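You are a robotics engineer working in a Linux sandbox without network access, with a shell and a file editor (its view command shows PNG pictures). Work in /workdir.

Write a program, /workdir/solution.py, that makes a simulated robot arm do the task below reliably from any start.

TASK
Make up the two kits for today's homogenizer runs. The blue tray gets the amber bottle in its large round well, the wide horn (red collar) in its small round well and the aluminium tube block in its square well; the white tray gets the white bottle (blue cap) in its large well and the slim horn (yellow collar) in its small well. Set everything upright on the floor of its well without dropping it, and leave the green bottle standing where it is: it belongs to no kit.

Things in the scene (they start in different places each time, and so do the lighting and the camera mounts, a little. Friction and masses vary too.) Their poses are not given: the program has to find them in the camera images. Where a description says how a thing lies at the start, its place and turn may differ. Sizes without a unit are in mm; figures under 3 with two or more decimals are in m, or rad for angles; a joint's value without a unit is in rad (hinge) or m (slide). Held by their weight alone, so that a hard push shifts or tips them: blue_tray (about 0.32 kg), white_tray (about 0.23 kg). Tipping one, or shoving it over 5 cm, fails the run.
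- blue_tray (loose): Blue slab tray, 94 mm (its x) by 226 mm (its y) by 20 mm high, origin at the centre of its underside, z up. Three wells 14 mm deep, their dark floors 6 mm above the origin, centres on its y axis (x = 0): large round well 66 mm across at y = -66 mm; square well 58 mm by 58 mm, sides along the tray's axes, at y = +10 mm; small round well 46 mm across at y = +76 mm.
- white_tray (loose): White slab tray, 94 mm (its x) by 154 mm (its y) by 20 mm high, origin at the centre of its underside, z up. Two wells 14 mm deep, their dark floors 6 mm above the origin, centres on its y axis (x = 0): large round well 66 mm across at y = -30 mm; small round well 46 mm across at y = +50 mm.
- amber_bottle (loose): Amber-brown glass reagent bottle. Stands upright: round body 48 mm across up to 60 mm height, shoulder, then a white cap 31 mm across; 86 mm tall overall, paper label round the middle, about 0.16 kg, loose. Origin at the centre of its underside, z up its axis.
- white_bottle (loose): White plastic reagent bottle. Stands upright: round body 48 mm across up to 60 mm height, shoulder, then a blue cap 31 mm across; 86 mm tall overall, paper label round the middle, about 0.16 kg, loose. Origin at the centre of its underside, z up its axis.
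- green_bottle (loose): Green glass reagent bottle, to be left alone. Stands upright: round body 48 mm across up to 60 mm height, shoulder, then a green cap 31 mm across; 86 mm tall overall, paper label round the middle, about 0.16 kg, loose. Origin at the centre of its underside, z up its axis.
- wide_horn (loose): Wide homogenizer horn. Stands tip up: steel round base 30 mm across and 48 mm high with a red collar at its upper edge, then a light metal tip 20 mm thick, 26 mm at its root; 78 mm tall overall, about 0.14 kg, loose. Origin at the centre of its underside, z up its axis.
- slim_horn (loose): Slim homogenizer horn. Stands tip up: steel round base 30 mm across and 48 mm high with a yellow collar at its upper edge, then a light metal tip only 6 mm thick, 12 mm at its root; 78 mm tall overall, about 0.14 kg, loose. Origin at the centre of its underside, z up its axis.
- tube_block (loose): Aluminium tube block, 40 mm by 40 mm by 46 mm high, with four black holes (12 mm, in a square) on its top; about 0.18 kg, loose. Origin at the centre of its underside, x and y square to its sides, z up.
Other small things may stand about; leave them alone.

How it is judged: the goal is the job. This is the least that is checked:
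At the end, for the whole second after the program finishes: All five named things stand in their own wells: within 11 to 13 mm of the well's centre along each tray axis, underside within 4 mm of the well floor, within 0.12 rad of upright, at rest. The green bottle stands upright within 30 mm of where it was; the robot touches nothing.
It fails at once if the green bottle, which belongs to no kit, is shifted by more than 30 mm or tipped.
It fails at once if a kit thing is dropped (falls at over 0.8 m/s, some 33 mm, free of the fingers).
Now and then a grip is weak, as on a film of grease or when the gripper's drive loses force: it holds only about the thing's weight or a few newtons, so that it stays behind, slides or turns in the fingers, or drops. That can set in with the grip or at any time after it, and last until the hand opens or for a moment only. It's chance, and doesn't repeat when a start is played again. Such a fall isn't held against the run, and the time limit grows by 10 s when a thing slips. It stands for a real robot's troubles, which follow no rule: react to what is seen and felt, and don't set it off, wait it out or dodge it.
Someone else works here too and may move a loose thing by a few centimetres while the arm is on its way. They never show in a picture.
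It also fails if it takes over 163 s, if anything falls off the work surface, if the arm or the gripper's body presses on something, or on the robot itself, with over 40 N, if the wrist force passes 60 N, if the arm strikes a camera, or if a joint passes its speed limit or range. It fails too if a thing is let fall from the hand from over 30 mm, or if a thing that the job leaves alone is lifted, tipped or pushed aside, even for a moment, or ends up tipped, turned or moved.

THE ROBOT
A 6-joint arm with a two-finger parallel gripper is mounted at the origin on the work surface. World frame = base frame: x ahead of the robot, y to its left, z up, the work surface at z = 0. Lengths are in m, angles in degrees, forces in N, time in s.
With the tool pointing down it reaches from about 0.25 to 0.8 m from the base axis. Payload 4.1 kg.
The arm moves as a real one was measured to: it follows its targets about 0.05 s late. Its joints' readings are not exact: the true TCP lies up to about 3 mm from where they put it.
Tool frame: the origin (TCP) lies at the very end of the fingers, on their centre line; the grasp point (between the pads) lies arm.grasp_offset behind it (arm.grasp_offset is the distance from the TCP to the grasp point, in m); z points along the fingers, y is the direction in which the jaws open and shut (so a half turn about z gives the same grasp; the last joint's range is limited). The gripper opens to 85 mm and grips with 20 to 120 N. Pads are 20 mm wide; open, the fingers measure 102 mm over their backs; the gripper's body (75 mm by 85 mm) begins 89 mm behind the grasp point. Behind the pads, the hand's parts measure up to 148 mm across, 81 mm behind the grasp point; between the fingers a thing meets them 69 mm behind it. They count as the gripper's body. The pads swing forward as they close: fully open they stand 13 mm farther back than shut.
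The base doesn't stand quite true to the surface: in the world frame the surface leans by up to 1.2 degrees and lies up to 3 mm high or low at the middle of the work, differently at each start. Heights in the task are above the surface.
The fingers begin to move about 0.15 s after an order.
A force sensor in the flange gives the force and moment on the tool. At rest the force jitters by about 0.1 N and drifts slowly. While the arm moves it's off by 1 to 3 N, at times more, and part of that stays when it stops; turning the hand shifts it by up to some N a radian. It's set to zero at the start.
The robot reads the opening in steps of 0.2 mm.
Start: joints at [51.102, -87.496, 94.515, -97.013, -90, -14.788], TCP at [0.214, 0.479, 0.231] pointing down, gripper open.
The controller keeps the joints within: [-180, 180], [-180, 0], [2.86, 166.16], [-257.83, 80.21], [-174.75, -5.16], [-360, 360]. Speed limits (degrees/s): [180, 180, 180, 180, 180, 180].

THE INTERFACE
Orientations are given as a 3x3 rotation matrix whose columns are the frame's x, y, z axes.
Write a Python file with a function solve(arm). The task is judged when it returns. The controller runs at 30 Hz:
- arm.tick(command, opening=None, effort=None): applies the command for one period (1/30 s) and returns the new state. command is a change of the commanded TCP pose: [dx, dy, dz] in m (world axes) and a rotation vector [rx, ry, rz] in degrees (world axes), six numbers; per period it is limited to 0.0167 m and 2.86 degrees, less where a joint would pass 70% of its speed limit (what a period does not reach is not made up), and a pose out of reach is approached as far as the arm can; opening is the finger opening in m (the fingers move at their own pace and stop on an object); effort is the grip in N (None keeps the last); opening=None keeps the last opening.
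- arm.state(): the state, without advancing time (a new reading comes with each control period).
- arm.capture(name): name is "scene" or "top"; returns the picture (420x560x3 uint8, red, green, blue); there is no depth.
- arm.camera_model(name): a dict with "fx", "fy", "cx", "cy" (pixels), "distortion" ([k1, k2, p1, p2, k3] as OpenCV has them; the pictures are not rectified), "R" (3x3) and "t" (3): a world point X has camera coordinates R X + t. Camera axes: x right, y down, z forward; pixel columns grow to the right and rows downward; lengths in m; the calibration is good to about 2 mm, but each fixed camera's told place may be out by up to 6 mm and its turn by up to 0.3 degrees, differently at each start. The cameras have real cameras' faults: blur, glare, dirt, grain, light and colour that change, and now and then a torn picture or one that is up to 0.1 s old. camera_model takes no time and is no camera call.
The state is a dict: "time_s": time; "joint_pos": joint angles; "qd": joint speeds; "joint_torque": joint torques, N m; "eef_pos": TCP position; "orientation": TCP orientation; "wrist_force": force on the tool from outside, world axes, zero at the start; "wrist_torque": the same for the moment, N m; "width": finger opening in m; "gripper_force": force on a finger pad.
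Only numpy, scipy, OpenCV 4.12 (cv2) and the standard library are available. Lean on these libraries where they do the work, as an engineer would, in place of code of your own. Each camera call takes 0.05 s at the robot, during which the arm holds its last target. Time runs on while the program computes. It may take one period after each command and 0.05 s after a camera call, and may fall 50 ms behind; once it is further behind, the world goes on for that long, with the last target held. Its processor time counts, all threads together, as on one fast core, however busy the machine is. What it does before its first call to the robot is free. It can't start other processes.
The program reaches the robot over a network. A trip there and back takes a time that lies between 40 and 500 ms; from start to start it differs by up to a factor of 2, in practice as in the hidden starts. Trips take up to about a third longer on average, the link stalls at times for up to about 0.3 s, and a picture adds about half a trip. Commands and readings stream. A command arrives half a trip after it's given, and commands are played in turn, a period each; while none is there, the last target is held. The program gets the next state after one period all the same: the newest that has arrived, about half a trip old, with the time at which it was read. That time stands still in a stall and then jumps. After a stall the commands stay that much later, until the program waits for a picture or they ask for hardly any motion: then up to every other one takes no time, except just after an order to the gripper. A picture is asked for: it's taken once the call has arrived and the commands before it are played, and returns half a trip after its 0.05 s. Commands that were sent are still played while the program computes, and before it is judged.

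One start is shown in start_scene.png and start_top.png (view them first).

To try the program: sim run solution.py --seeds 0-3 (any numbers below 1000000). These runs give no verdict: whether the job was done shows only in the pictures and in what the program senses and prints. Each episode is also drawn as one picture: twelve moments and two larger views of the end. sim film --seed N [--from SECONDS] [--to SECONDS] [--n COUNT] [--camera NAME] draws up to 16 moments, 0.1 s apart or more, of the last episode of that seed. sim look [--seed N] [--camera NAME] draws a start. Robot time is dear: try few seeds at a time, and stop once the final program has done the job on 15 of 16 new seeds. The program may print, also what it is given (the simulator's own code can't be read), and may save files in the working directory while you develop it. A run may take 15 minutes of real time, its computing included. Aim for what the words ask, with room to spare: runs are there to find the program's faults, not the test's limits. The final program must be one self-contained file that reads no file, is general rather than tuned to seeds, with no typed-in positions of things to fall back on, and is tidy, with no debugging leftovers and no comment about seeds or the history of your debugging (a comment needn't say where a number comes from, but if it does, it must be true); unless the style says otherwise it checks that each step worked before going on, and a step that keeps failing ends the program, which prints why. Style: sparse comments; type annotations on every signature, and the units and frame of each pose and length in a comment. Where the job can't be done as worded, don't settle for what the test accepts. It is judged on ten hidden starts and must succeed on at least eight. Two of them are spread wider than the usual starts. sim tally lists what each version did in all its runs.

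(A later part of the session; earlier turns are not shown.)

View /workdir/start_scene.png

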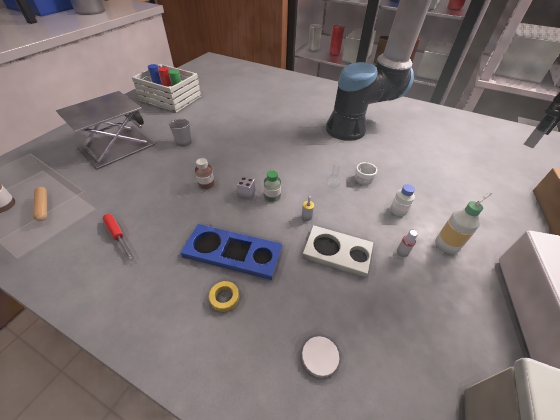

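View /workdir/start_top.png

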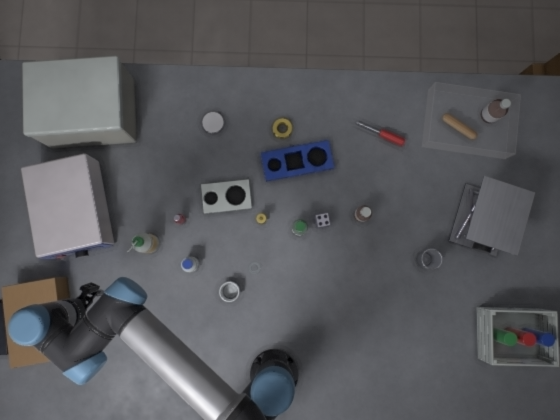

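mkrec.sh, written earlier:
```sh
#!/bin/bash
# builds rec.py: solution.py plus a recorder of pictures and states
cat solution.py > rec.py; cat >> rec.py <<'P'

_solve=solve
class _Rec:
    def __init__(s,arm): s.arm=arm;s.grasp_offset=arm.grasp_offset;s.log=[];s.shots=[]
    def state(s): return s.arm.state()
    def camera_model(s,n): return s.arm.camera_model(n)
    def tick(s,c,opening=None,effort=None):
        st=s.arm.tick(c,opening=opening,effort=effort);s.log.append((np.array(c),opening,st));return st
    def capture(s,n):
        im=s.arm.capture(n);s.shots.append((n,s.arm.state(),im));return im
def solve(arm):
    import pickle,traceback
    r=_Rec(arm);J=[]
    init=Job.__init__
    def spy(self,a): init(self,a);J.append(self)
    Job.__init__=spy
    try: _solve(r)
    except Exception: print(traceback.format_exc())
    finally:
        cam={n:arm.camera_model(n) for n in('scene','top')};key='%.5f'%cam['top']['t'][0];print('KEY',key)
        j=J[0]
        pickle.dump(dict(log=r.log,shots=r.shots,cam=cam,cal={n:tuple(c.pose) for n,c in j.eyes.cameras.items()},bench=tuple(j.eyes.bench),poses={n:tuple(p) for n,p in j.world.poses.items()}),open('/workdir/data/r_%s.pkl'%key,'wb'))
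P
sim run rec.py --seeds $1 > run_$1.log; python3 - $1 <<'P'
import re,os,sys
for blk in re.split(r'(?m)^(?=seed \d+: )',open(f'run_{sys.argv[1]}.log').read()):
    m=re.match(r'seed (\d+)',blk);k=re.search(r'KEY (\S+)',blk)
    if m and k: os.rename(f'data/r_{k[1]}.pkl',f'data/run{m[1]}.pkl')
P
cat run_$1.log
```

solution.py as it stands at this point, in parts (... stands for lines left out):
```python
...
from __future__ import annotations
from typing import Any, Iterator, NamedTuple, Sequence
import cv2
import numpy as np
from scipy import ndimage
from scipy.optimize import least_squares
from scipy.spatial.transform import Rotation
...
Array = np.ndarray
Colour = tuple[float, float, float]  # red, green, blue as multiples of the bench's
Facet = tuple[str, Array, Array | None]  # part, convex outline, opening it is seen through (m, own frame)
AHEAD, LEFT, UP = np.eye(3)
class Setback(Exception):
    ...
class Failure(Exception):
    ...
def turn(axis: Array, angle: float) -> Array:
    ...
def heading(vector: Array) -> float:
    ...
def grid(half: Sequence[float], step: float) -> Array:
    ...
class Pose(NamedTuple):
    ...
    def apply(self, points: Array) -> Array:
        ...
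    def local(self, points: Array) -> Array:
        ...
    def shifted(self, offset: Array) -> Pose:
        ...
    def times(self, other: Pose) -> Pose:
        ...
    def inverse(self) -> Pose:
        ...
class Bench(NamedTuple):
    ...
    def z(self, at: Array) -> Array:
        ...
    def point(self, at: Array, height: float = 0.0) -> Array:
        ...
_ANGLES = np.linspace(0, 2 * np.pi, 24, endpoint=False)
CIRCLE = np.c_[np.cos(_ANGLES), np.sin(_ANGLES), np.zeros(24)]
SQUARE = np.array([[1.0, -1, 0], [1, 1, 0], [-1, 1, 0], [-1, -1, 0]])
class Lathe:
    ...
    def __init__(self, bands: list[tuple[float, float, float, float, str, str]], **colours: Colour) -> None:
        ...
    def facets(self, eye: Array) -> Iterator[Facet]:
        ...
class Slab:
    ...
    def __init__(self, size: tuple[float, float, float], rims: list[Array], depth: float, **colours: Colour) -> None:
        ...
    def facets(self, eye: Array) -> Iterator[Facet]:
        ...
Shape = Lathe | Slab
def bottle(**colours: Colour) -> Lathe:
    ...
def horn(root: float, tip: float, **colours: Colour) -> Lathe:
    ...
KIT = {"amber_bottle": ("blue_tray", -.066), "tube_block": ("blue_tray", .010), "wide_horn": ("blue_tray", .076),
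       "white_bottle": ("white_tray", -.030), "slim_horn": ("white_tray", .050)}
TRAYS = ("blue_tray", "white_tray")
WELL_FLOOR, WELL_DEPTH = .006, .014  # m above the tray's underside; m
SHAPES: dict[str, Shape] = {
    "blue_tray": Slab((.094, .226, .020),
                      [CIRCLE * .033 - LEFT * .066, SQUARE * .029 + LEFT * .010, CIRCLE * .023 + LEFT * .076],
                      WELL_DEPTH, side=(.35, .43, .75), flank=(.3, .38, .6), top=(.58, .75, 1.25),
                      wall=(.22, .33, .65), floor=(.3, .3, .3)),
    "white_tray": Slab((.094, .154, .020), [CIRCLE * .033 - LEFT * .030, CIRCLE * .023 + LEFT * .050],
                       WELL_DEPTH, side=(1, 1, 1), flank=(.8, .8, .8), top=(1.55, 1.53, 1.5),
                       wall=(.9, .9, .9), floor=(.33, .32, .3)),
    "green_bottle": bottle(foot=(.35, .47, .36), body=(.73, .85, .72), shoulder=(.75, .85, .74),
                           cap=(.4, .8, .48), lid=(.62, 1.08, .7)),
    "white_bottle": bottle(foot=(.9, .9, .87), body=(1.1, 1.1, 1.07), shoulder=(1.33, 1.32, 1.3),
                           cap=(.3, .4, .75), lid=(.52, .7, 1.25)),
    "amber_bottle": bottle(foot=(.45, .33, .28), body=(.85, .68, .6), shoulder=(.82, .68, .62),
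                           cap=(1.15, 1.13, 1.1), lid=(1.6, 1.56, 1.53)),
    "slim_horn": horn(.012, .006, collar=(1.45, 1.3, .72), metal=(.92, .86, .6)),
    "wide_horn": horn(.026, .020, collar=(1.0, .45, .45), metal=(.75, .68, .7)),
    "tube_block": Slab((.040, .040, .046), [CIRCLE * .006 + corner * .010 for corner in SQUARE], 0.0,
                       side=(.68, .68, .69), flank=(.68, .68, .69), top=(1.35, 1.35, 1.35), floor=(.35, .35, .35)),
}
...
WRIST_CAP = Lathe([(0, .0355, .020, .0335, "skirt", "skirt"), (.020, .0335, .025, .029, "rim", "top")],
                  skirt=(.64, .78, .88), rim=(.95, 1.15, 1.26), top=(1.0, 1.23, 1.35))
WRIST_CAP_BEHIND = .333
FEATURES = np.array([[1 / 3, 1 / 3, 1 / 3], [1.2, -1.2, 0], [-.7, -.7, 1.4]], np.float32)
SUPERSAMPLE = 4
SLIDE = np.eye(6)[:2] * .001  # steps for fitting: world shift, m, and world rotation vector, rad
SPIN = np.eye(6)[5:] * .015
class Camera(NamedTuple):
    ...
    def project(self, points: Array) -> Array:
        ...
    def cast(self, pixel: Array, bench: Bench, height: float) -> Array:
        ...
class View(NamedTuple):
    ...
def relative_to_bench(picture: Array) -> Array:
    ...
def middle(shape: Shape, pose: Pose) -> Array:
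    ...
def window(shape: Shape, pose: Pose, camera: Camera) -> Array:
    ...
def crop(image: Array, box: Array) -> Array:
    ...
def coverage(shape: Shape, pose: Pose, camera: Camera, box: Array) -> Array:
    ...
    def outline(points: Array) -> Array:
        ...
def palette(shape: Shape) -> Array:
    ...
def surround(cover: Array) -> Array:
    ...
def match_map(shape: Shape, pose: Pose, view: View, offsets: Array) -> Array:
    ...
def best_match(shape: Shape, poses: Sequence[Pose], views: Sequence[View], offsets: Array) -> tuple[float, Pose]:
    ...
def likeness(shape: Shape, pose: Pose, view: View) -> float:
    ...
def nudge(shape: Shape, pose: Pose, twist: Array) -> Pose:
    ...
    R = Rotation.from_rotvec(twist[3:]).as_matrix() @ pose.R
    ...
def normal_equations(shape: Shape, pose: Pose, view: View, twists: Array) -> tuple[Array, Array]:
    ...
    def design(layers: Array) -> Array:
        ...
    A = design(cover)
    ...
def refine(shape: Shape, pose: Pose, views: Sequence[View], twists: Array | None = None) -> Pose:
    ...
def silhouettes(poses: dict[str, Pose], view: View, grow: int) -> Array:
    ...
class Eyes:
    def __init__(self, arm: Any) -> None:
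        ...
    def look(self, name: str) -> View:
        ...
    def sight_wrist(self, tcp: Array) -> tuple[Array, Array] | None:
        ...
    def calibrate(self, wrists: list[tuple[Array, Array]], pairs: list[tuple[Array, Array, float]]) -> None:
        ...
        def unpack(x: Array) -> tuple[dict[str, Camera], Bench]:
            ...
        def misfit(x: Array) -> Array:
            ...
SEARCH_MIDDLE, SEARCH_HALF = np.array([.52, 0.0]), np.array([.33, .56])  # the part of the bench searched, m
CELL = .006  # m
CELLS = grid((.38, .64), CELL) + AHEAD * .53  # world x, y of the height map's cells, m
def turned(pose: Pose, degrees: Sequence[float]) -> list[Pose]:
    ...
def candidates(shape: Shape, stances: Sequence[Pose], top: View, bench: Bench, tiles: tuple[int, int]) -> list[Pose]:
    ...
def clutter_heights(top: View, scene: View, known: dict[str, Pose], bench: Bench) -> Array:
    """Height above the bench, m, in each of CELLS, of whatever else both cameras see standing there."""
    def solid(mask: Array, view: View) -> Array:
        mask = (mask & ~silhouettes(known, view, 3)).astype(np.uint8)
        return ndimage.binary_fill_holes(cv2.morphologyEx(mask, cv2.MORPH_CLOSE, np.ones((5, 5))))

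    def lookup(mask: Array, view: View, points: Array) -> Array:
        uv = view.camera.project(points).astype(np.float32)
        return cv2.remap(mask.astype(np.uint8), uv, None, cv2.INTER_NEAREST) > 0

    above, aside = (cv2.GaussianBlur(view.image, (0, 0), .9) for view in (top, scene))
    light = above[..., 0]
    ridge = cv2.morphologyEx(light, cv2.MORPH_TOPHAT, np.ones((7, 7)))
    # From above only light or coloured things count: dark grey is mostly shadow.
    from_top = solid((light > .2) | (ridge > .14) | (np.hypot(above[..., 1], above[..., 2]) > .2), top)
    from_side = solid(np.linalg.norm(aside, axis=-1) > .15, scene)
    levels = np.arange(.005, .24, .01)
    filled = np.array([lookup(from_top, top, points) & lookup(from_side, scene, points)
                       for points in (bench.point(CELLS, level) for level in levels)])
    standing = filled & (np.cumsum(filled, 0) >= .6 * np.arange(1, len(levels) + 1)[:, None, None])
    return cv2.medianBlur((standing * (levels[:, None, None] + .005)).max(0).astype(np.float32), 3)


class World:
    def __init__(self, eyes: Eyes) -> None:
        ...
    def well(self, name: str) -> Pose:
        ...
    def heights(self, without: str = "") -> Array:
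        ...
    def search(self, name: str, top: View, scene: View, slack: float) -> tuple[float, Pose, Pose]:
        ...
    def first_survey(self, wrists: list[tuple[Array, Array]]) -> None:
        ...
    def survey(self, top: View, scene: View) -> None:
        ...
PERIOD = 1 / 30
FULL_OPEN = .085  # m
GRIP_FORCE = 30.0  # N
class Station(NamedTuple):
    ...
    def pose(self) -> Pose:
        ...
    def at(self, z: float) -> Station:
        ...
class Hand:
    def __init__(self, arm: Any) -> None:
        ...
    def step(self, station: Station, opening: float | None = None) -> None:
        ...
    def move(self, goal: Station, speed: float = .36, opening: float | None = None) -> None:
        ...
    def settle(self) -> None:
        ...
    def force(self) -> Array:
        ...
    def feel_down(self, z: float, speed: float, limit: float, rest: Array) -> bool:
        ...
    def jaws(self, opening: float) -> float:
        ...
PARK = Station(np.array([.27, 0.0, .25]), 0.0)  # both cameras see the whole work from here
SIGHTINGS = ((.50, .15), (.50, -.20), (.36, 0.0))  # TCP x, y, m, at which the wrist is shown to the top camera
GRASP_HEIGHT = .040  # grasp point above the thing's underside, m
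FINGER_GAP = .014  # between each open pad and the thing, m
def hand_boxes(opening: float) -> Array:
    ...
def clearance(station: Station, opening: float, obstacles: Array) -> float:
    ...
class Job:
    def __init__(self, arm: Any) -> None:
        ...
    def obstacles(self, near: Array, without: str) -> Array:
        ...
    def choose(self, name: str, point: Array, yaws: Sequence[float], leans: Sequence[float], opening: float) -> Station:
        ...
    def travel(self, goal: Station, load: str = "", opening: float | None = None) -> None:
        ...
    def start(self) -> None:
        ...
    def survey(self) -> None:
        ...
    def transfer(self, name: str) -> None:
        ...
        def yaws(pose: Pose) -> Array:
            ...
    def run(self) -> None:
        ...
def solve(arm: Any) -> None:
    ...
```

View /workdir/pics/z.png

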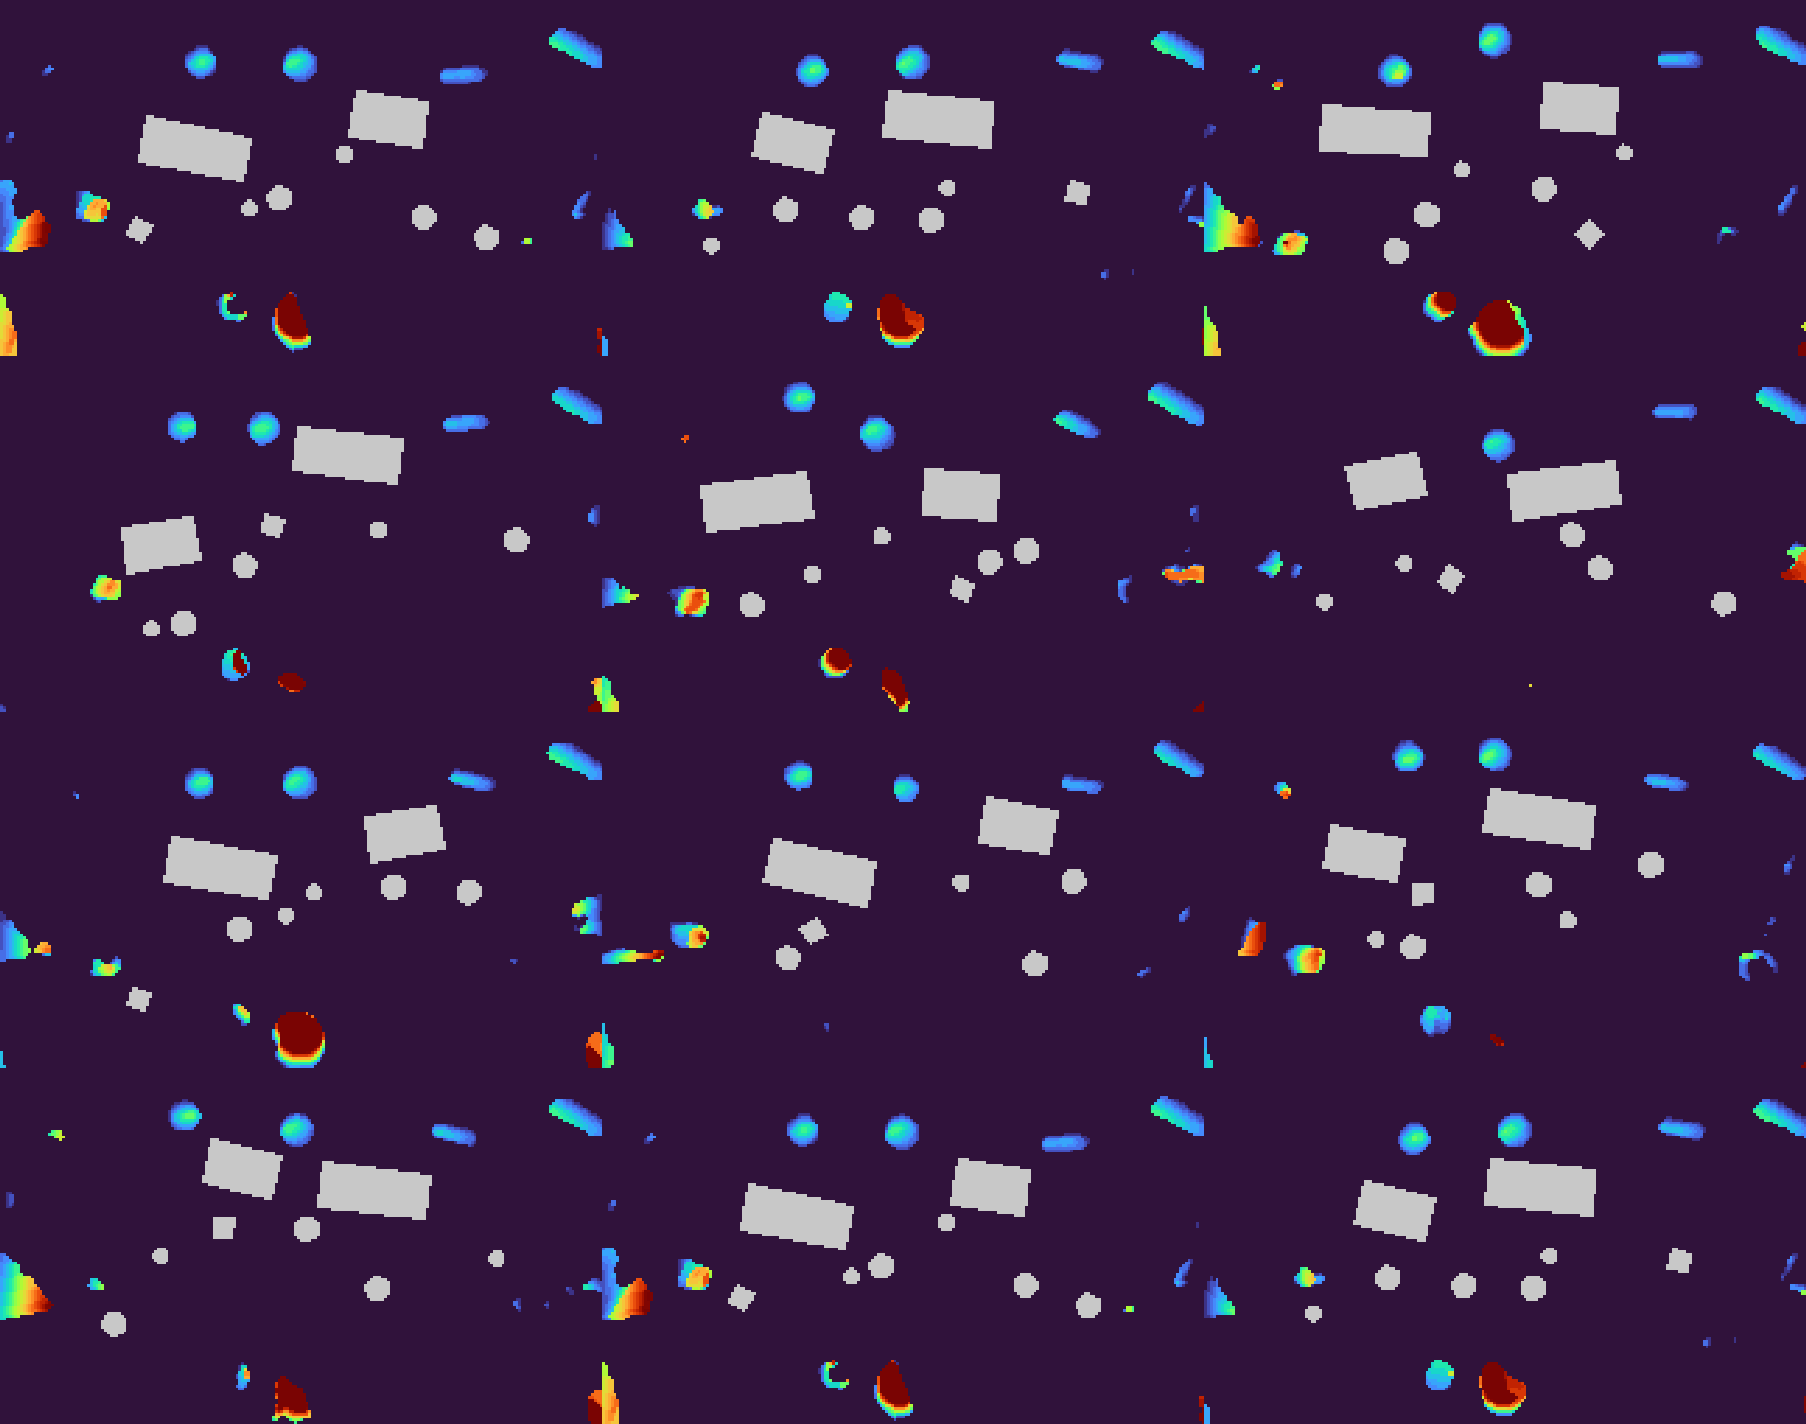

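```bash
cd /workdir; sed -i 's/levels = np.arange(.005, .24, .01)/levels = np.arange(.005, .09, .01)/' solution.py; ./mkrec.sh 1-3 | grep -v '^       [a-z_]* 0\.' | cut -c1-260
```

```bash
cd /workdir; python3 - <<'E'
import pickle,cv2,numpy as np
rows=[]
for n,bs,z in(('scene',[(420,170,520,280),(130,90,230,200)],4),('top',[(95,200,195,310),(390,200,490,310)],4)):
  for b in bs:
    T=[]
    for s in (7,17,20,22,25):
        d=pickle.load(open(f'data/s{s}.pkl','rb'));im=np.median(d['img'][n],0);im=np.clip(im*130/np.median(im),0,255).astype(np.uint8)
        T.append(cv2.resize(im[b[1]:b[3],b[0]:b[2],::-1],None,fx=z,fy=z,interpolation=cv2.INTER_CUBIC))
    rows.append(np.hstack(T))
cv2.imwrite('pics/z.png',np.vstack(rows))
E
```

View /workdir/pics/z.png

```text
seed 1: ran (99.01 s, 4.54 s of it while the program computed)
  peaks (forces smoothed over 0.04 s; joint_speed as a share of its limit): {'wrist_N': 15.34, 'joint_speed': 0.44}
  printed:
       room amber_bottle 0.039 [0. 0.]
    amber_bottle hover 0.76 [-0. -0.  0.] 15.5167
       room amber_bottle 0.05 [40.  0.]
       over well 0.04617 23.3167
       touch True 1.3 [-5.6  2.  12.8]
       room tube_block 1.0 [-22.   0.]
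    tube_block hover 0.79 [-0.1 -0.   0. ] 33.375
       room tube_block 0.035 [-77.   0.]
       over well 0.038394000000000005 39.1167
       touch True 1.1 [-5.5  1.9 13.6]
       room wide_horn 0.073 [0. 0.]
    wide_horn hover 0.87 [ 0.1 -0.   0. ] 49.1417
       room wide_horn 0.028 [-80.   0.]
       over well 0.027864 55.9917
       touch True 0.6 [-0.4 -0.2 -0.7]
       room white_bottle 0.056 [30.  0.]
    white_bottle hover 0.89 [-0.1  0.3  0. ] 66.3083
       room white_bottle 1.0 [0. 0.]
       over well 0.046656 72.3583
       touch True -0.8 [-5.1 -0.9 18.1]
       room slim_horn 0.052 [30.  0.]
    slim_horn hover 0.93 [-0.1 -0.1  0. ] 82.0
       room slim_horn 0.025 [-60.   0.]
       over well 0.027864 89.3667
       touch True -0.6 [-6.6 -2.7 16.7]
    KEY 0.02201
seed 2: stopped at 99.87 s: the program stopped with an error, or used up its computing time (99.87 s, 4.82 s of it while the program computed)
  peaks (forces smoothed over 0.04 s; joint_speed as a share of its limit): {'wrist_N': 18.67, 'joint_speed': 0.42}; upsets: ['amber_bottle was moved 19 mm at 15.1 s']
  printed:
    Traceback (most recent call last):
      File "/workdir/rec.py", line 763, in solve
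        pickle.dump(dict(log=r.log,shots=r.shots,cam=cam,cal={n:tuple(c.pose) for n,c in j.eyes.cameras.items()},bench=tuple(j.eyes.bench),poses={n:tuple(p) for n,p in j.world.poses.items()}),open('/workdir/data/r_%s.pkl'%key,'wb'))
        ~~~~~~~~~~~^^^^^^^^^^^^^^^^^^^^^^^^^^^^^^^^^^^^^^^^^^^^^^^^^^^^^^^^^^^^^^^^^^^^^^^^^^^^^^^^^^^^^^^^^^^^^^^^^^^^^^^^^^^^^^^^^^^^^^^^^^^^^^^^^^^^^^^^^^^^^^^^^^^^^^^^^^^^^^^^^^^^^^^^^^^^^^^^^^^^^^^^^^^^^^^^^^^^^^^^^^^^^^^^^^^^^
    OSError: [Errno 27] File too large
       room amber_bottle 0.036 [40.  0.]
    amber_bottle hover 0.82 [16.6 -8.7  0. ] 15.8083
    amber_bottle has been moved
       room amber_bottle 0.029 [40.  0.]
    amber_bottle hover 0.85 [-0.1  0.2  0. ] 22.075
       room amber_bottle 0.086 [10.  0.]
       over well 0.046332000000000005 29.0833
       touch True -0.2 [-4.8  0.2 13.8]
       room tube_block 0.069 [12.  0.]
    tube_block hover 0.79 [0.1 0.1 0. ] 38.15
       room tube_block 0.033 [79.  0.]
       over well 0.038394000000000005 44.3667
       touch True 0.8 [-8.7 -2.9 15.2]
       room wide_horn 1.0 [40.  0.]
    wide_horn hover 0.83 [0.2 0.  0. ] 54.7833
       room wide_horn 0.028 [60.  0.]
       over well 0.027864 61.9333
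       touch True -0.3 [-5.6 -2.2 13.5]
       room white_bottle 0.082 [0. 0.]
    white_bottle hover 0.79 [0.1 0.  0. ] 72.0917
       room white_bottle 1.0 [30.  0.]
       over well 0.04617 78.75
       touch True 1.1 [-9.7  3.1 21.3]
       room slim_horn 0.07 [10.  0.]
    slim_horn hover 0.94 [-0.1 -0.   0. ] 87.6
       room slim_horn 0.025 [40.  0.]
       over well 0.027864 92.2833
       touch True 0.6 [-8.9  2.3 19.6]
    KEY -0.01083
seed 3: ran (100.23 s, 4.47 s of it while the program computed)
  peaks (forces smoothed over 0.04 s; joint_speed as a share of its limit): {'wrist_N': 28.96, 'joint_speed': 0.45}; upsets: ['amber_bottle was moved 25 mm at 5.3 s']
  printed:
       room amber_bottle 0.031 [10.  0.]
    amber_bottle hover 0.8 [-0.1  0.2  0. ] 15.925
       room amber_bottle 0.041 [40.  0.]
       over well 0.04617 22.8583
       touch True 0.1 [-9.3  4.2 18. ]
       room tube_block 0.042 [3. 0.]
    tube_block hover 0.63 [ 0.4 -0.1  0. ] 32.7417
       room tube_block 0.029 [-87.   0.]
       over well 0.038232 39.3667
       touch True 1.0 [ 0.2 -0.7 -0.2]
       room wide_horn 0.121 [40.  0.]
    wide_horn hover 0.81 [0. 0. 0.] 50.825
       room wide_horn 0.03 [70.  0.]
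       over well 0.027702 57.3833
       touch True 1.4 [-7.9  2.6 18.4]
       room white_bottle 0.058 [0. 0.]
    white_bottle hover 0.82 [0.1 0.  0. ] 67.5667
       room white_bottle 0.089 [0. 0.]
       over well 0.04617 72.7667
       touch True 1.6 [-0.1 -0.6 -0.2]
       room slim_horn 0.032 [30.  0.]
    slim_horn hover 0.95 [-0. -0.  0.] 82.5667
       room slim_horn 0.029 [-70.   0.]
       over well 0.027702 90.7167
       touch True 14.7 [-0.   0.4 -0.1]
    KEY 0.00838
seed 1 drawn, picture: /workdir/pics/film_46_1.png
seed 2 drawn, picture: /workdir/pics/film_46_2.png
seed 3 drawn, picture: /workdir/pics/film_46_3.png
3 run
```

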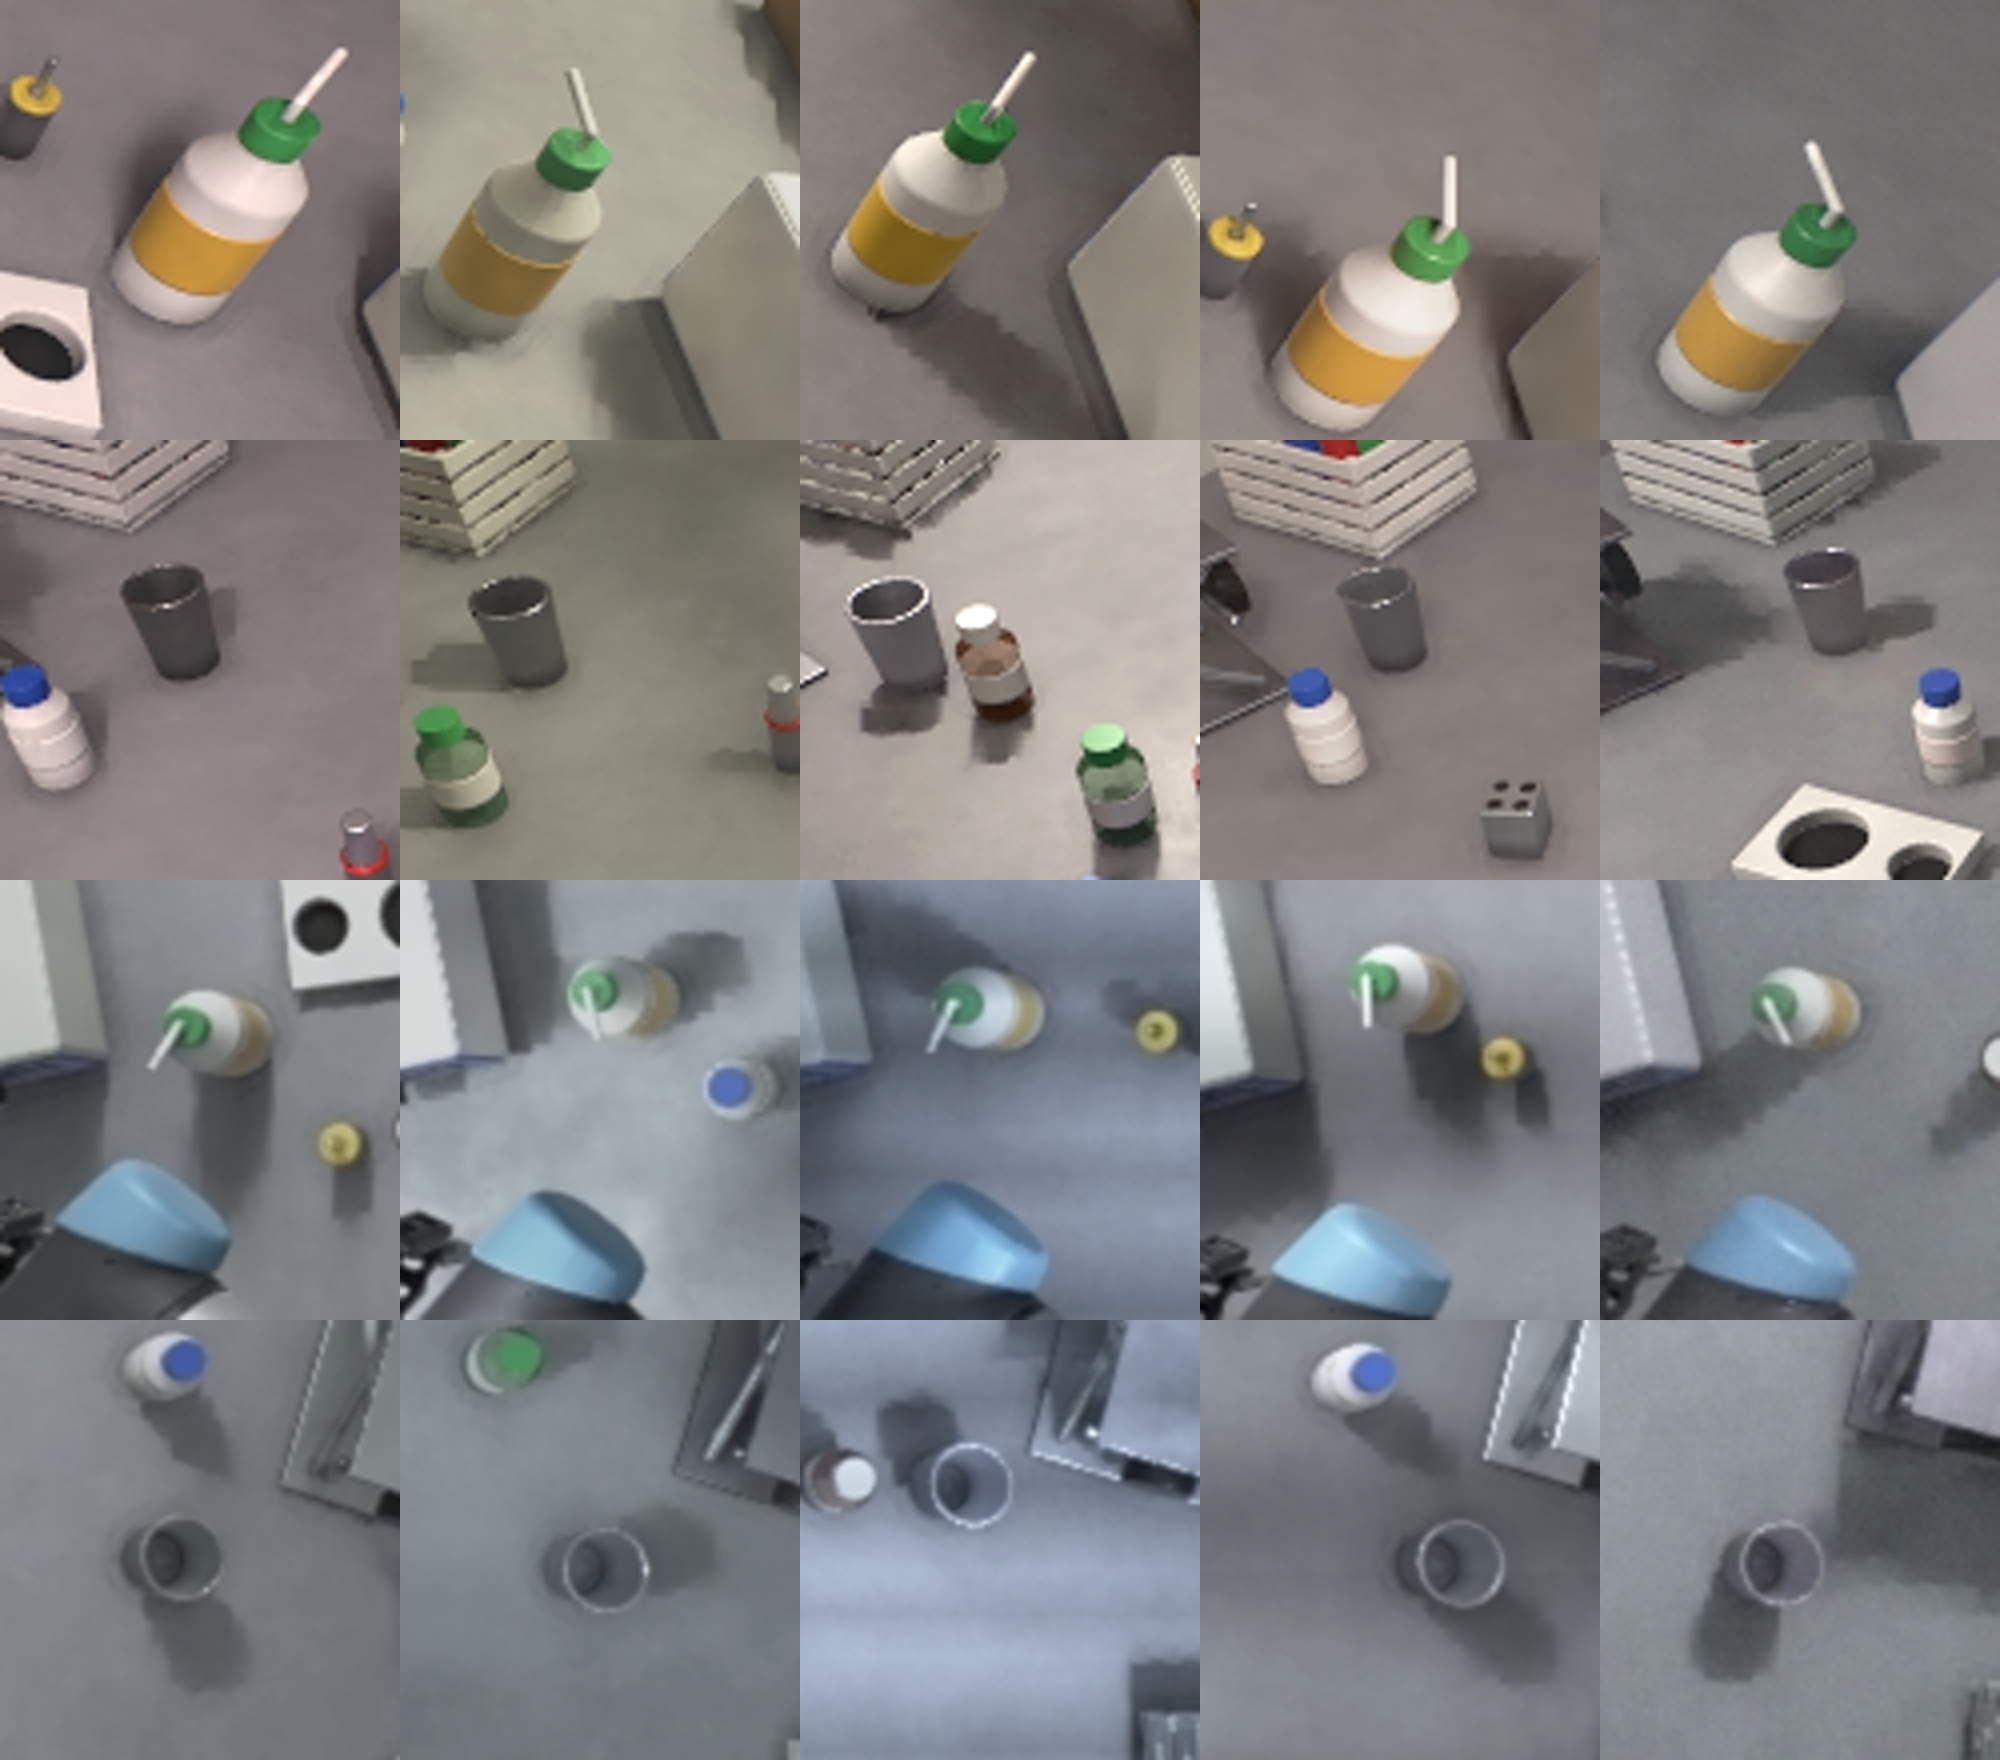

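View /workdir/pics/film_46_3.png

```bash
cd /workdir; ls -la data/run*; awk '/^seed 3: /,0' run_1-3.log | cut -c1-120; python3 - <<'E'
import pickle,numpy as np
d=pickle.load(open('data/run3.pkl','rb'))
for c,o,s in d['log']:
    t=s['time_s']
    if 24.9<t<26.2 or 91.7<t<93 or 17.5<t<18.7: print(round(t,2),round(c[2]*1e3,2),o,round(s['eef_pos'][2]*1e3,2),s['wrist_force'].round(1),round(s['width'],4),round(s['gripper_force'],1))
E
```

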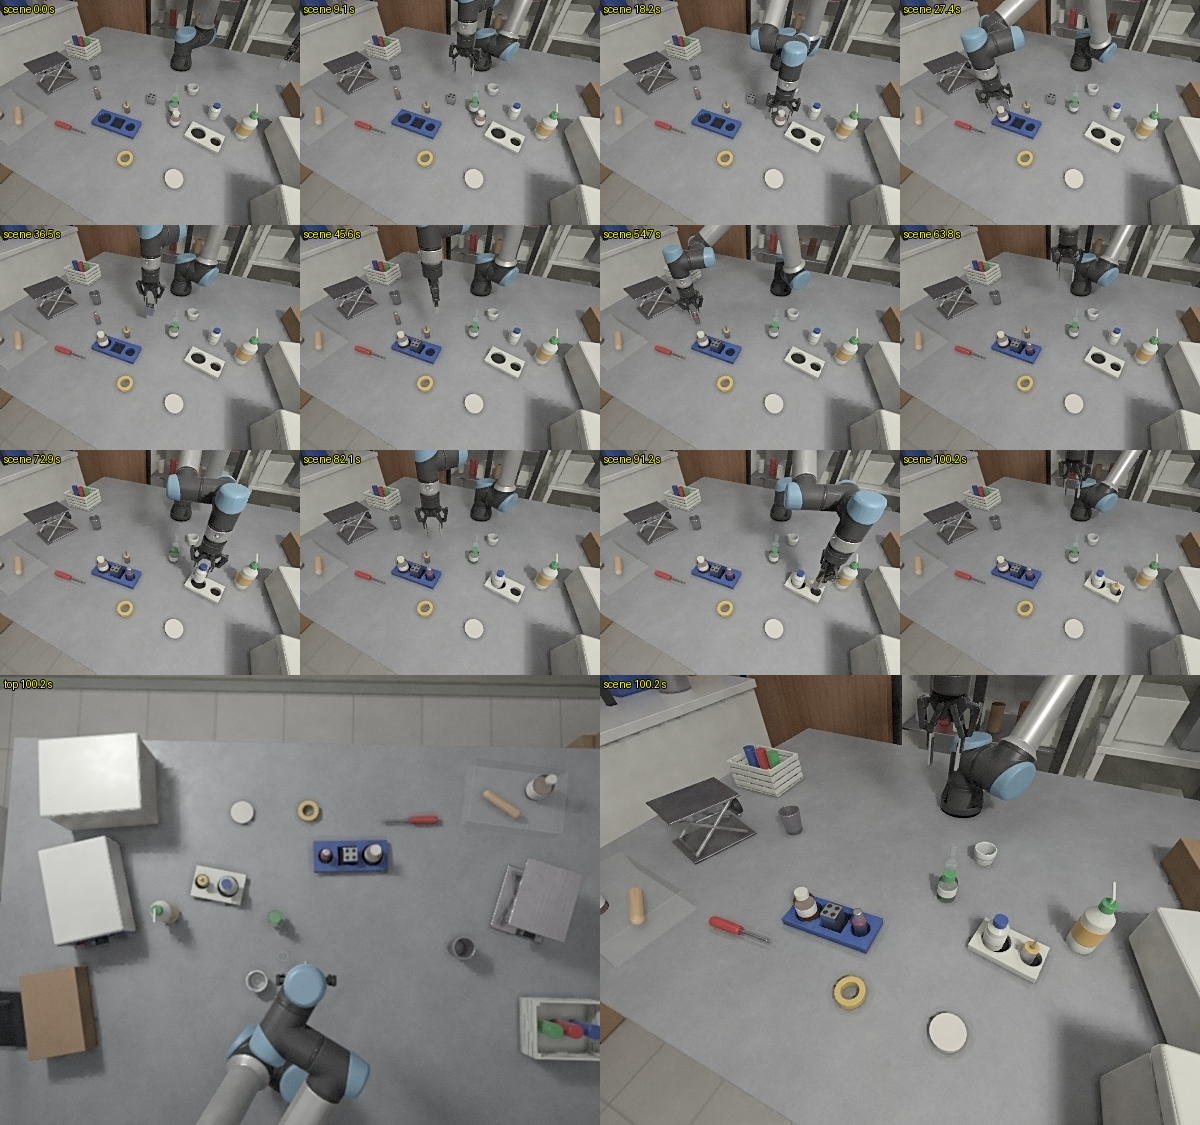

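```text
-rw-r--r-- 1 agent agent 65048332 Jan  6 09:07 data/run1.pkl
-rw-r--r-- 1 agent agent 67108864 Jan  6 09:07 data/run2.pkl
-rw-r--r-- 1 agent agent 64979435 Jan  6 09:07 data/run3.pkl
seed 3: ran (100.23 s, 4.47 s of it while the program computed)
  peaks (forces smoothed over 0.04 s; joint_speed as a share of its limit): {'wrist_N': 28.96, 'joint_speed': 0.45}; ups
  printed:
       blue_tray 0.96 [ 0.6325 -0.1326  0.0011] [-0.   0.7  0. ]
       white_tray 0.9 [5.336e-01 2.686e-01 3.000e-04] [-0.  -0.2  0. ]
       green_bottle 0.78 [ 0.4319  0.0875 -0.002 ] [-0.5  0.5  0. ]
       white_bottle 0.8 [ 0.3852  0.281  -0.0024] [0.2 0.4 0. ]
       amber_bottle 0.82 [ 0.5002  0.1426 -0.0006] [-0.7 -0.   0. ]
       slim_horn 0.93 [ 0.5358 -0.1281 -0.0007] [-0.3 -0.1  0. ]
       wide_horn 0.82 [ 0.5142 -0.3309 -0.0016] [ 0.9 -0.4  0. ]
       tube_block 0.65 [ 0.4189 -0.0425 -0.0026] [ 0.3 -0.1  0. ]
       room amber_bottle 0.031 [10.  0.]
    amber_bottle hover 0.8 [-0.1  0.2  0. ] 15.925
       width 0.04617 32.158892377665325
       room amber_bottle 0.041 [40.  0.]
       over well 0.04617 22.8583
       touch True 0.1 [-9.3  4.2 18. ]
       blue_tray 0.82 [ 0.6325 -0.1325  0.0011] [0.1 0.1 0. ]
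       white_tray 0.9 [5.336e-01 2.685e-01 3.000e-04] [-0.1 -0.1  0. ]
       green_bottle 0.83 [ 0.4319  0.0875 -0.002 ] [-0.  -0.1  0. ]
       white_bottle 0.81 [ 0.3854  0.2811 -0.0024] [0.1 0.  0. ]
       amber_bottle 0.6 [ 0.6362 -0.2002  0.007 ] [ 0.8 -1.7  0. ]
       slim_horn 0.93 [ 0.5357 -0.1282 -0.0007] [-0.1 -0.1  0. ]
       wide_horn 0.83 [ 0.5142 -0.3311 -0.0016] [-0.1 -0.2  0. ]
       tube_block 0.64 [ 0.4188 -0.0424 -0.0026] [-0.  0.  0.]
       room tube_block 0.042 [3. 0.]
    tube_block hover 0.63 [ 0.4 -0.1  0. ] 32.7417
       width 0.038232 31.49409055709839
       room tube_block 0.029 [-87.   0.]
       over well 0.038232 39.3667
       touch True 1.0 [ 0.2 -0.7 -0.2]
       blue_tray 0.76 [ 0.6326 -0.1326  0.0011] [ 0.1 -0.1  0. ]
       white_tray 0.9 [5.336e-01 2.685e-01 3.000e-04] [-0.  0.  0.]
       green_bottle 0.82 [ 0.4318  0.0874 -0.002 ] [-0.1 -0.1  0. ]
       white_bottle 0.8 [ 0.3854  0.281  -0.0024] [ 0.1 -0.   0. ]
       amber_bottle 0.62 [ 0.6363 -0.2001  0.007 ] [0.1 0.  0. ]
       slim_horn 0.94 [ 0.5357 -0.1282 -0.0007] [-0.  -0.1  0. ]
       wide_horn 0.83 [ 0.5142 -0.3311 -0.0016] [ 0.  -0.1  0. ]
       tube_block 0.33 [ 0.6297 -0.1309  0.0071] [-2.4 -8.4  0. ]
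       room wide_horn 0.121 [40.  0.]
    wide_horn hover 0.81 [0. 0. 0.] 50.825
       width 0.027702 31.70158553402871
       room wide_horn 0.03 [70.  0.]
       over well 0.027702 57.3833
       touch True 1.4 [-7.9  2.6 18.4]
       blue_tray 0.71 [ 0.6324 -0.1328  0.0011] [-0.2 -0.2  0. ]
       white_tray 0.9 [5.336e-01 2.685e-01 3.000e-04] [-0. -0.  0.]
       green_bottle 0.82 [ 0.4318  0.0874 -0.002 ] [-0. -0.  0.]
       white_bottle 0.81 [ 0.3854  0.281  -0.0024] [-0. -0.  0.]
       amber_bottle 0.62 [ 0.6363 -0.2002  0.007 ] [-0.  -0.1  0. ]
       slim_horn 0.93 [ 0.5357 -0.1282 -0.0007] [-0.  0.  0.]
       wide_horn 0.42 [ 0.628  -0.0559  0.0072] [-1.1  0.7  0. ]
       tube_block 0.37 [ 0.6297 -0.1309  0.0071] [0. 0. 0.]
       room white_bottle 0.058 [0. 0.]
    white_bottle hover 0.82 [0.1 0.  0. ] 67.5667
       width 0.04617 31.153464485560107
       room white_bottle 0.089 [0. 0.]
       over well 0.04617 72.7667
       touch True 1.6 [-0.1 -0.6 -0.2]
       blue_tray 0.71 [ 0.6323 -0.1329  0.0011] [-0.1 -0.1  0. ]
       white_tray 0.64 [5.337e-01 2.684e-01 3.000e-04] [ 0.2 -0.1  0. ]
       green_bottle 0.82 [ 0.4318  0.0874 -0.002 ] [-0. -0.  0.]
       white_bottle 0.61 [0.5274 0.2334 0.0061] [-1.2 -5.4  0. ]
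       amber_bottle 0.62 [ 0.6364 -0.2002  0.007 ] [ 0. -0.  0.]
       slim_horn 0.93 [ 0.5357 -0.1282 -0.0007] [-0.  0.  0.]
       wide_horn 0.43 [ 0.628  -0.0558  0.0072] [0.  0.1 0. ]
       tube_block 0.37 [ 0.6297 -0.1309  0.0071] [-0. -0. -0.]
       room slim_horn 0.032 [30.  0.]
    slim_horn hover 0.95 [-0. -0.  0.] 82.5667
       width 0.027702 31.512743408238748
       room slim_horn 0.029 [-70.   0.]
       over well 0.027702 90.7167
       touch True 14.7 [-0.   0.4 -0.1]
       blue_tray 0.71 [ 0.6323 -0.1329  0.0011] [0.1 0.1 0. ]
       white_tray 0.49 [5.321e-01 2.663e-01 3.000e-04] [-1.6 -2.   0. ]
       green_bottle 0.83 [ 0.4317  0.0874 -0.002 ] [-0. -0.  0.]
       white_bottle 0.63 [0.5272 0.2323 0.0061] [-0.2 -1.1  0. ]
       amber_bottle 0.61 [ 0.6364 -0.2002  0.007 ] [0. 0. 0.]
       slim_horn 0.77 [0.5408 0.3089 0.0066] [-1.4 -8.8  0. ]
       wide_horn 0.43 [ 0.6279 -0.0558  0.0072] [-0.1  0.   0. ]
       tube_block 0.37 [ 0.6297 -0.1308  0.0071] [0. 0. 0.]
    KEY 0.00838
seed 1 drawn, picture: /workdir/pics/film_46_1.png
seed 2 drawn, picture: /workdir/pics/film_46_2.png
seed 3 drawn, picture: /workdir/pics/film_46_3.png
3 run
17.52 -2.0 None 63.48 [ 0.6 -1.4 -1.3] 0.076 0.0
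17.54 -2.0 None 61.98 [ 0.2 -1.6 -0.8] 0.076 0.0
17.58 -2.0 None 59.48 [ 0.6 -1.6 -0.3] 0.076 0.0
17.62 -2.0 None 57.47 [ 0.4 -1.4 -0.1] 0.076 0.0
17.64 -2.0 None 55.96 [ 0.7 -1.7 -0.5] 0.076 0.0
17.68 -2.0 None 53.44 [ 0.8 -1.3  0.1] 0.076 0.0
17.72 -2.0 None 51.46 [ 0.7 -1.3  0. ] 0.076 0.0
17.75 -2.0 None 49.47 [ 0.8 -1.7 -0.2] 0.076 0.0
17.77 -2.0 None 47.98 [ 0.7 -1.4 -0.9] 0.076 0.0
17.82 -2.0 None 45.48 [ 0.7 -1.3 -0.3] 0.076 0.0
17.84 -2.0 None 43.99 [ 0.2 -0.9 -0.5] 0.076 0.0
17.88 -2.0 None 41.49 [ 0.3 -1.4 -0.9] 0.076 0.0
17.92 -2.0 None 39.49 [ 0.5 -1.4 -0.3] 0.076 0.0
17.94 -2.0 None 37.99 [ 0.4 -1.6 -0.4] 0.076 0.0
17.98 -2.0 None 35.49 [ 0.3 -1.9 -0.5] 0.076 0.0
18.02 -2.0 None 33.48 [ 0.1 -2.2 -0.3] 0.076 0.0
18.05 -2.0 None 31.48 [-0.  -2.4 -0.8] 0.076 0.0
18.08 -1.8 None 29.49 [ 0.6 -1.4 -0.3] 0.076 0.0
18.11 0.0 None 27.98 [ 0.1 -2.5 -0.4] 0.076 0.0
18.14 0.0 None 25.98 [ 0.9 -2.7 -0.4] 0.076 0.0
18.18 0.0 None 23.99 [ 1.3 -2.5 -0.4] 0.076 0.0
18.22 0.0 None 21.75 [ 1.4 -2.3 -0.9] 0.076 0.0
18.24 0.0 None 20.83 [ 0.8 -1.9 -1.5] 0.076 0.0
18.28 0.0 None 20.35 [ 0.7 -1.9 -0.6] 0.076 0.0
18.31 0.0 None 20.36 [ 0.9 -1.9 -0.2] 0.076 0.0
18.35 0.0 0.0 20.46 [ 0.9 -1.7  0.1] 0.076 0.0
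18.38 0.0 None 20.52 [ 1.2 -2.2 -0. ] 0.076 0.0
18.41 0.0 None 20.54 [ 0.9 -2.2 -0.1] 0.076 0.0
18.45 0.0 None 20.57 [ 1.  -1.9 -0.5] 0.076 0.0
18.48 0.0 None 20.58 [ 1.1 -2.  -0.4] 0.076 0.0
18.52 0.0 None 20.58 [ 0.9 -2.3 -0.1] 0.076 0.0
18.54 0.0 None 20.59 [ 0.7 -2.2 -0.2] 0.076 0.0
18.57 0.0 None 20.59 [ 0.9 -2.  -0.2] 0.076 0.0
18.61 0.0 None 20.59 [ 0.9 -2.2 -0.4] 0.0724 0.0
18.65 0.0 None 20.59 [ 1.2 -2.2 -0.5] 0.0664 0.0
18.68 0.0 None 20.59 [ 1.1 -2.  -0.4] 0.0625 0.0
24.91 -0.83 None 42.02 [ 0.4 -0.7 -1.9] 0.0462 31.6
24.95 -0.83 None 40.99 [ 0.5 -0.5 -1.4] 0.0462 31.6
24.98 -0.83 None 40.15 [ 0.3  0.1 -2.3] 0.0462 31.6
25.01 -0.83 None 39.53 [ 0.4 -0.3 -1.3] 0.0462 31.6
25.05 -0.83 None 38.48 [ 0.7  0.3 -1.4] 0.0462 31.6
25.08 -0.83 None 37.66 [ 0.3 -0.3 -1.8] 0.0462 31.6
25.12 -0.83 None 36.82 [ 0.2 -0.1 -1.9] 0.0462 31.6
25.15 0.0 None 35.99 [ 0.6 -0.4 -1.4] 0.0462 31.6
25.18 0.0 None 35.35 [ 0.3 -0.6 -1.8] 0.0462 31.6
25.22 0.0 None 34.32 [ 1.  -0.4 -2. ] 0.0462 31.6
25.25 0.0 None 33.52 [ 1.  -0.3 -2.3] 0.0462 31.6
25.28 0.0 None 33.0 [ 0.5 -0.4 -2.7] 0.0462 31.6
25.31 0.0 None 32.88 [ 0.4 -0.7 -2.1] 0.0462 31.6
25.35 -0.27 None 32.9 [ 0.6 -0.8 -1.9] 0.0462 31.6
25.38 -0.27 None 32.96 [ 0.7 -0.5 -2. ] 0.0462 31.6
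25.41 -0.27 None 32.97 [ 0.5 -0.5 -1.8] 0.0462 31.6
25.45 -0.27 None 32.99 [ 0.5 -0.6 -1.7] 0.0462 31.6
25.48 -0.27 None 32.94 [ 0.7 -0.8 -1.4] 0.0462 31.6
25.51 -0.27 None 32.75 [ 0.4 -0.8 -1.5] 0.0462 31.6
25.54 -0.27 None 32.48 [ 0.4 -0.6 -1.9] 0.0462 31.6
25.57 -0.27 None 32.2 [ 0.2 -0.6 -2.1] 0.0462 31.6
25.62 -0.27 None 31.86 [ 0.6 -0.9 -2.1] 0.0462 31.6
25.64 -0.27 None 31.65 [ 0.6 -0.7 -2. ] 0.0462 31.6
25.68 -0.27 None 31.38 [ 0.5 -1.  -1.6] 0.0462 31.6
25.71 -0.27 None 31.12 [ 0.3 -1.2 -1.6] 0.0462 31.6
25.75 -0.27 None 30.78 [ 0.3 -0.6 -1.8] 0.0462 31.6
25.78 -0.27 None 30.51 [ 0.4 -0.6 -1.5] 0.0462 31.6
25.82 -0.27 None 30.25 [ 0.7 -0.7 -1.9] 0.0462 31.6
25.85 -0.27 None 29.98 [ 0.8 -1.2 -1.5] 0.0462 31.6
25.88 -0.27 None 29.78 [ 0.4 -0.8 -1.4] 0.0462 31.6
25.91 -0.27 None 29.51 [ 0.6 -1.1 -1.4] 0.0462 31.6
25.95 -0.27 None 29.17 [ 0.7 -0.6 -2. ] 0.0462 31.6
25.98 -0.27 None 28.9 [ 0.6 -1.  -2.4] 0.0462 31.6
26.02 -0.27 None 28.64 [ 0.4 -0.6 -2.2] 0.0462 31.6
26.05 -0.27 None 28.38 [ 0.3 -0.9 -1.8] 0.0462 31.6
26.07 -0.27 None 28.23 [-1.9  0.4  3.7] 0.0462 32.1
26.11 0.31 None 28.17 [-3.6  1.4  6.9] 0.0462 32.4
26.15 0.57 None 28.11 [-5.3  2.7 10.8] 0.0462 32.8
26.18 0.31 None 28.05 [-7.   3.2 14. ] 0.0462 33.1
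91.72 -0.83 None 68.09 [-1.  -3.2 -2.2] 0.0277 31.1
91.76 -0.83 None 67.24 [-1.3 -3.  -2.1] 0.0277 31.1
91.78 -0.83 None 66.62 [-0.5 -2.9 -2.2] 0.0277 31.1
91.83 -0.83 None 65.57 [-0.6 -2.7 -1.9] 0.0277 31.1
91.85 -0.83 None 64.95 [-1.1 -2.6 -2.2] 0.0277 31.1
91.89 -0.83 None 63.91 [-1.1 -2.3 -2.5] 0.0277 31.1
91.92 -0.83 None 63.07 [-1.3 -2.8 -2.4] 0.0277 31.1
91.95 -0.83 None 62.45 [-1.  -2.9 -2.3] 0.0277 31.1
91.98 -0.83 None 61.62 [-1.  -2.7 -1.6] 0.0277 31.1
92.02 -0.83 None 60.79 [-0.7 -2.7 -2.1] 0.0277 31.1
92.06 -0.83 None 59.74 [-1.4 -2.5 -1.7] 0.0277 31.1
92.09 -0.83 None 58.9 [-1.4 -2.9 -1.6] 0.0277 31.1
92.12 -0.83 None 58.07 [-1.3 -2.8 -1.6] 0.0277 31.1
92.16 -0.83 None 57.24 [-1.  -3.  -1.3] 0.0277 31.1
92.18 -0.83 None 56.62 [-0.9 -3.2 -2. ] 0.0277 31.1
92.22 -0.83 None 55.57 [-0.9 -2.7 -2.1] 0.0277 31.1
92.25 -0.83 None 54.95 [-1.  -2.8 -2.1] 0.0277 31.1
92.29 -0.83 None 53.91 [-0.8 -2.2 -2.2] 0.0277 31.1
92.32 -0.83 None 53.28 [-0.6 -2.5 -2.4] 0.0277 31.1
92.36 -0.83 None 52.24 [-0.8 -2.4 -2.1] 0.0277 31.1
92.39 -0.83 None 51.4 [-0.5 -2.4 -1.4] 0.0277 31.1
92.42 -0.83 None 50.58 [-0.6 -2.5 -1.7] 0.0277 31.1
92.45 -0.83 None 49.95 [-0.5 -2.3 -2.2] 0.0277 31.1
92.49 -0.83 None 48.91 [-0.9 -2.5 -2.5] 0.0277 31.1
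92.52 -0.83 None 48.28 [-0.6 -2.6 -2.3] 0.0277 31.1
92.56 -0.83 None 47.24 [-1.1 -2.6 -2.2] 0.0277 31.1
92.58 -0.83 None 46.62 [-0.7 -3.  -2.5] 0.0277 31.1
92.62 -0.83 None 45.78 [-0.8 -2.9 -2.6] 0.0277 31.1
92.65 -0.83 None 44.96 [-0.7 -2.5 -2. ] 0.0277 31.1
92.69 -0.83 None 43.91 [-1.1 -2.6 -2. ] 0.0277 31.1
92.72 -0.83 None 43.08 [-1.8 -2.   1.3] 0.0277 31.5
92.76 -0.83 None 42.52 [-4.9 -1.8 10.7] 0.0277 32.2
92.79 0.61 None 42.11 [-7.8 -1.8 16.9] 0.0277 32.7
92.82 1.34 None 41.81 [-9.4 -1.9 21.4] 0.0277 33.2
92.86 1.34 None 41.32 [-12.3  -1.4  27.5] 0.0277 33.7
92.89 0.61 None 40.92 [-12.3  -0.6  29.4] 0.0277 34.0
92.92 0.0 None 40.41 [-0.3 -0.5 -4.8] 0.0277 31.0
92.96 0.0 None 40.21 [-0.8 -2.1 -4.4] 0.0277 31.0
92.98 0.0 None 40.74 [-0.9 -1.4 -3.9] 0.0277 31.0
```

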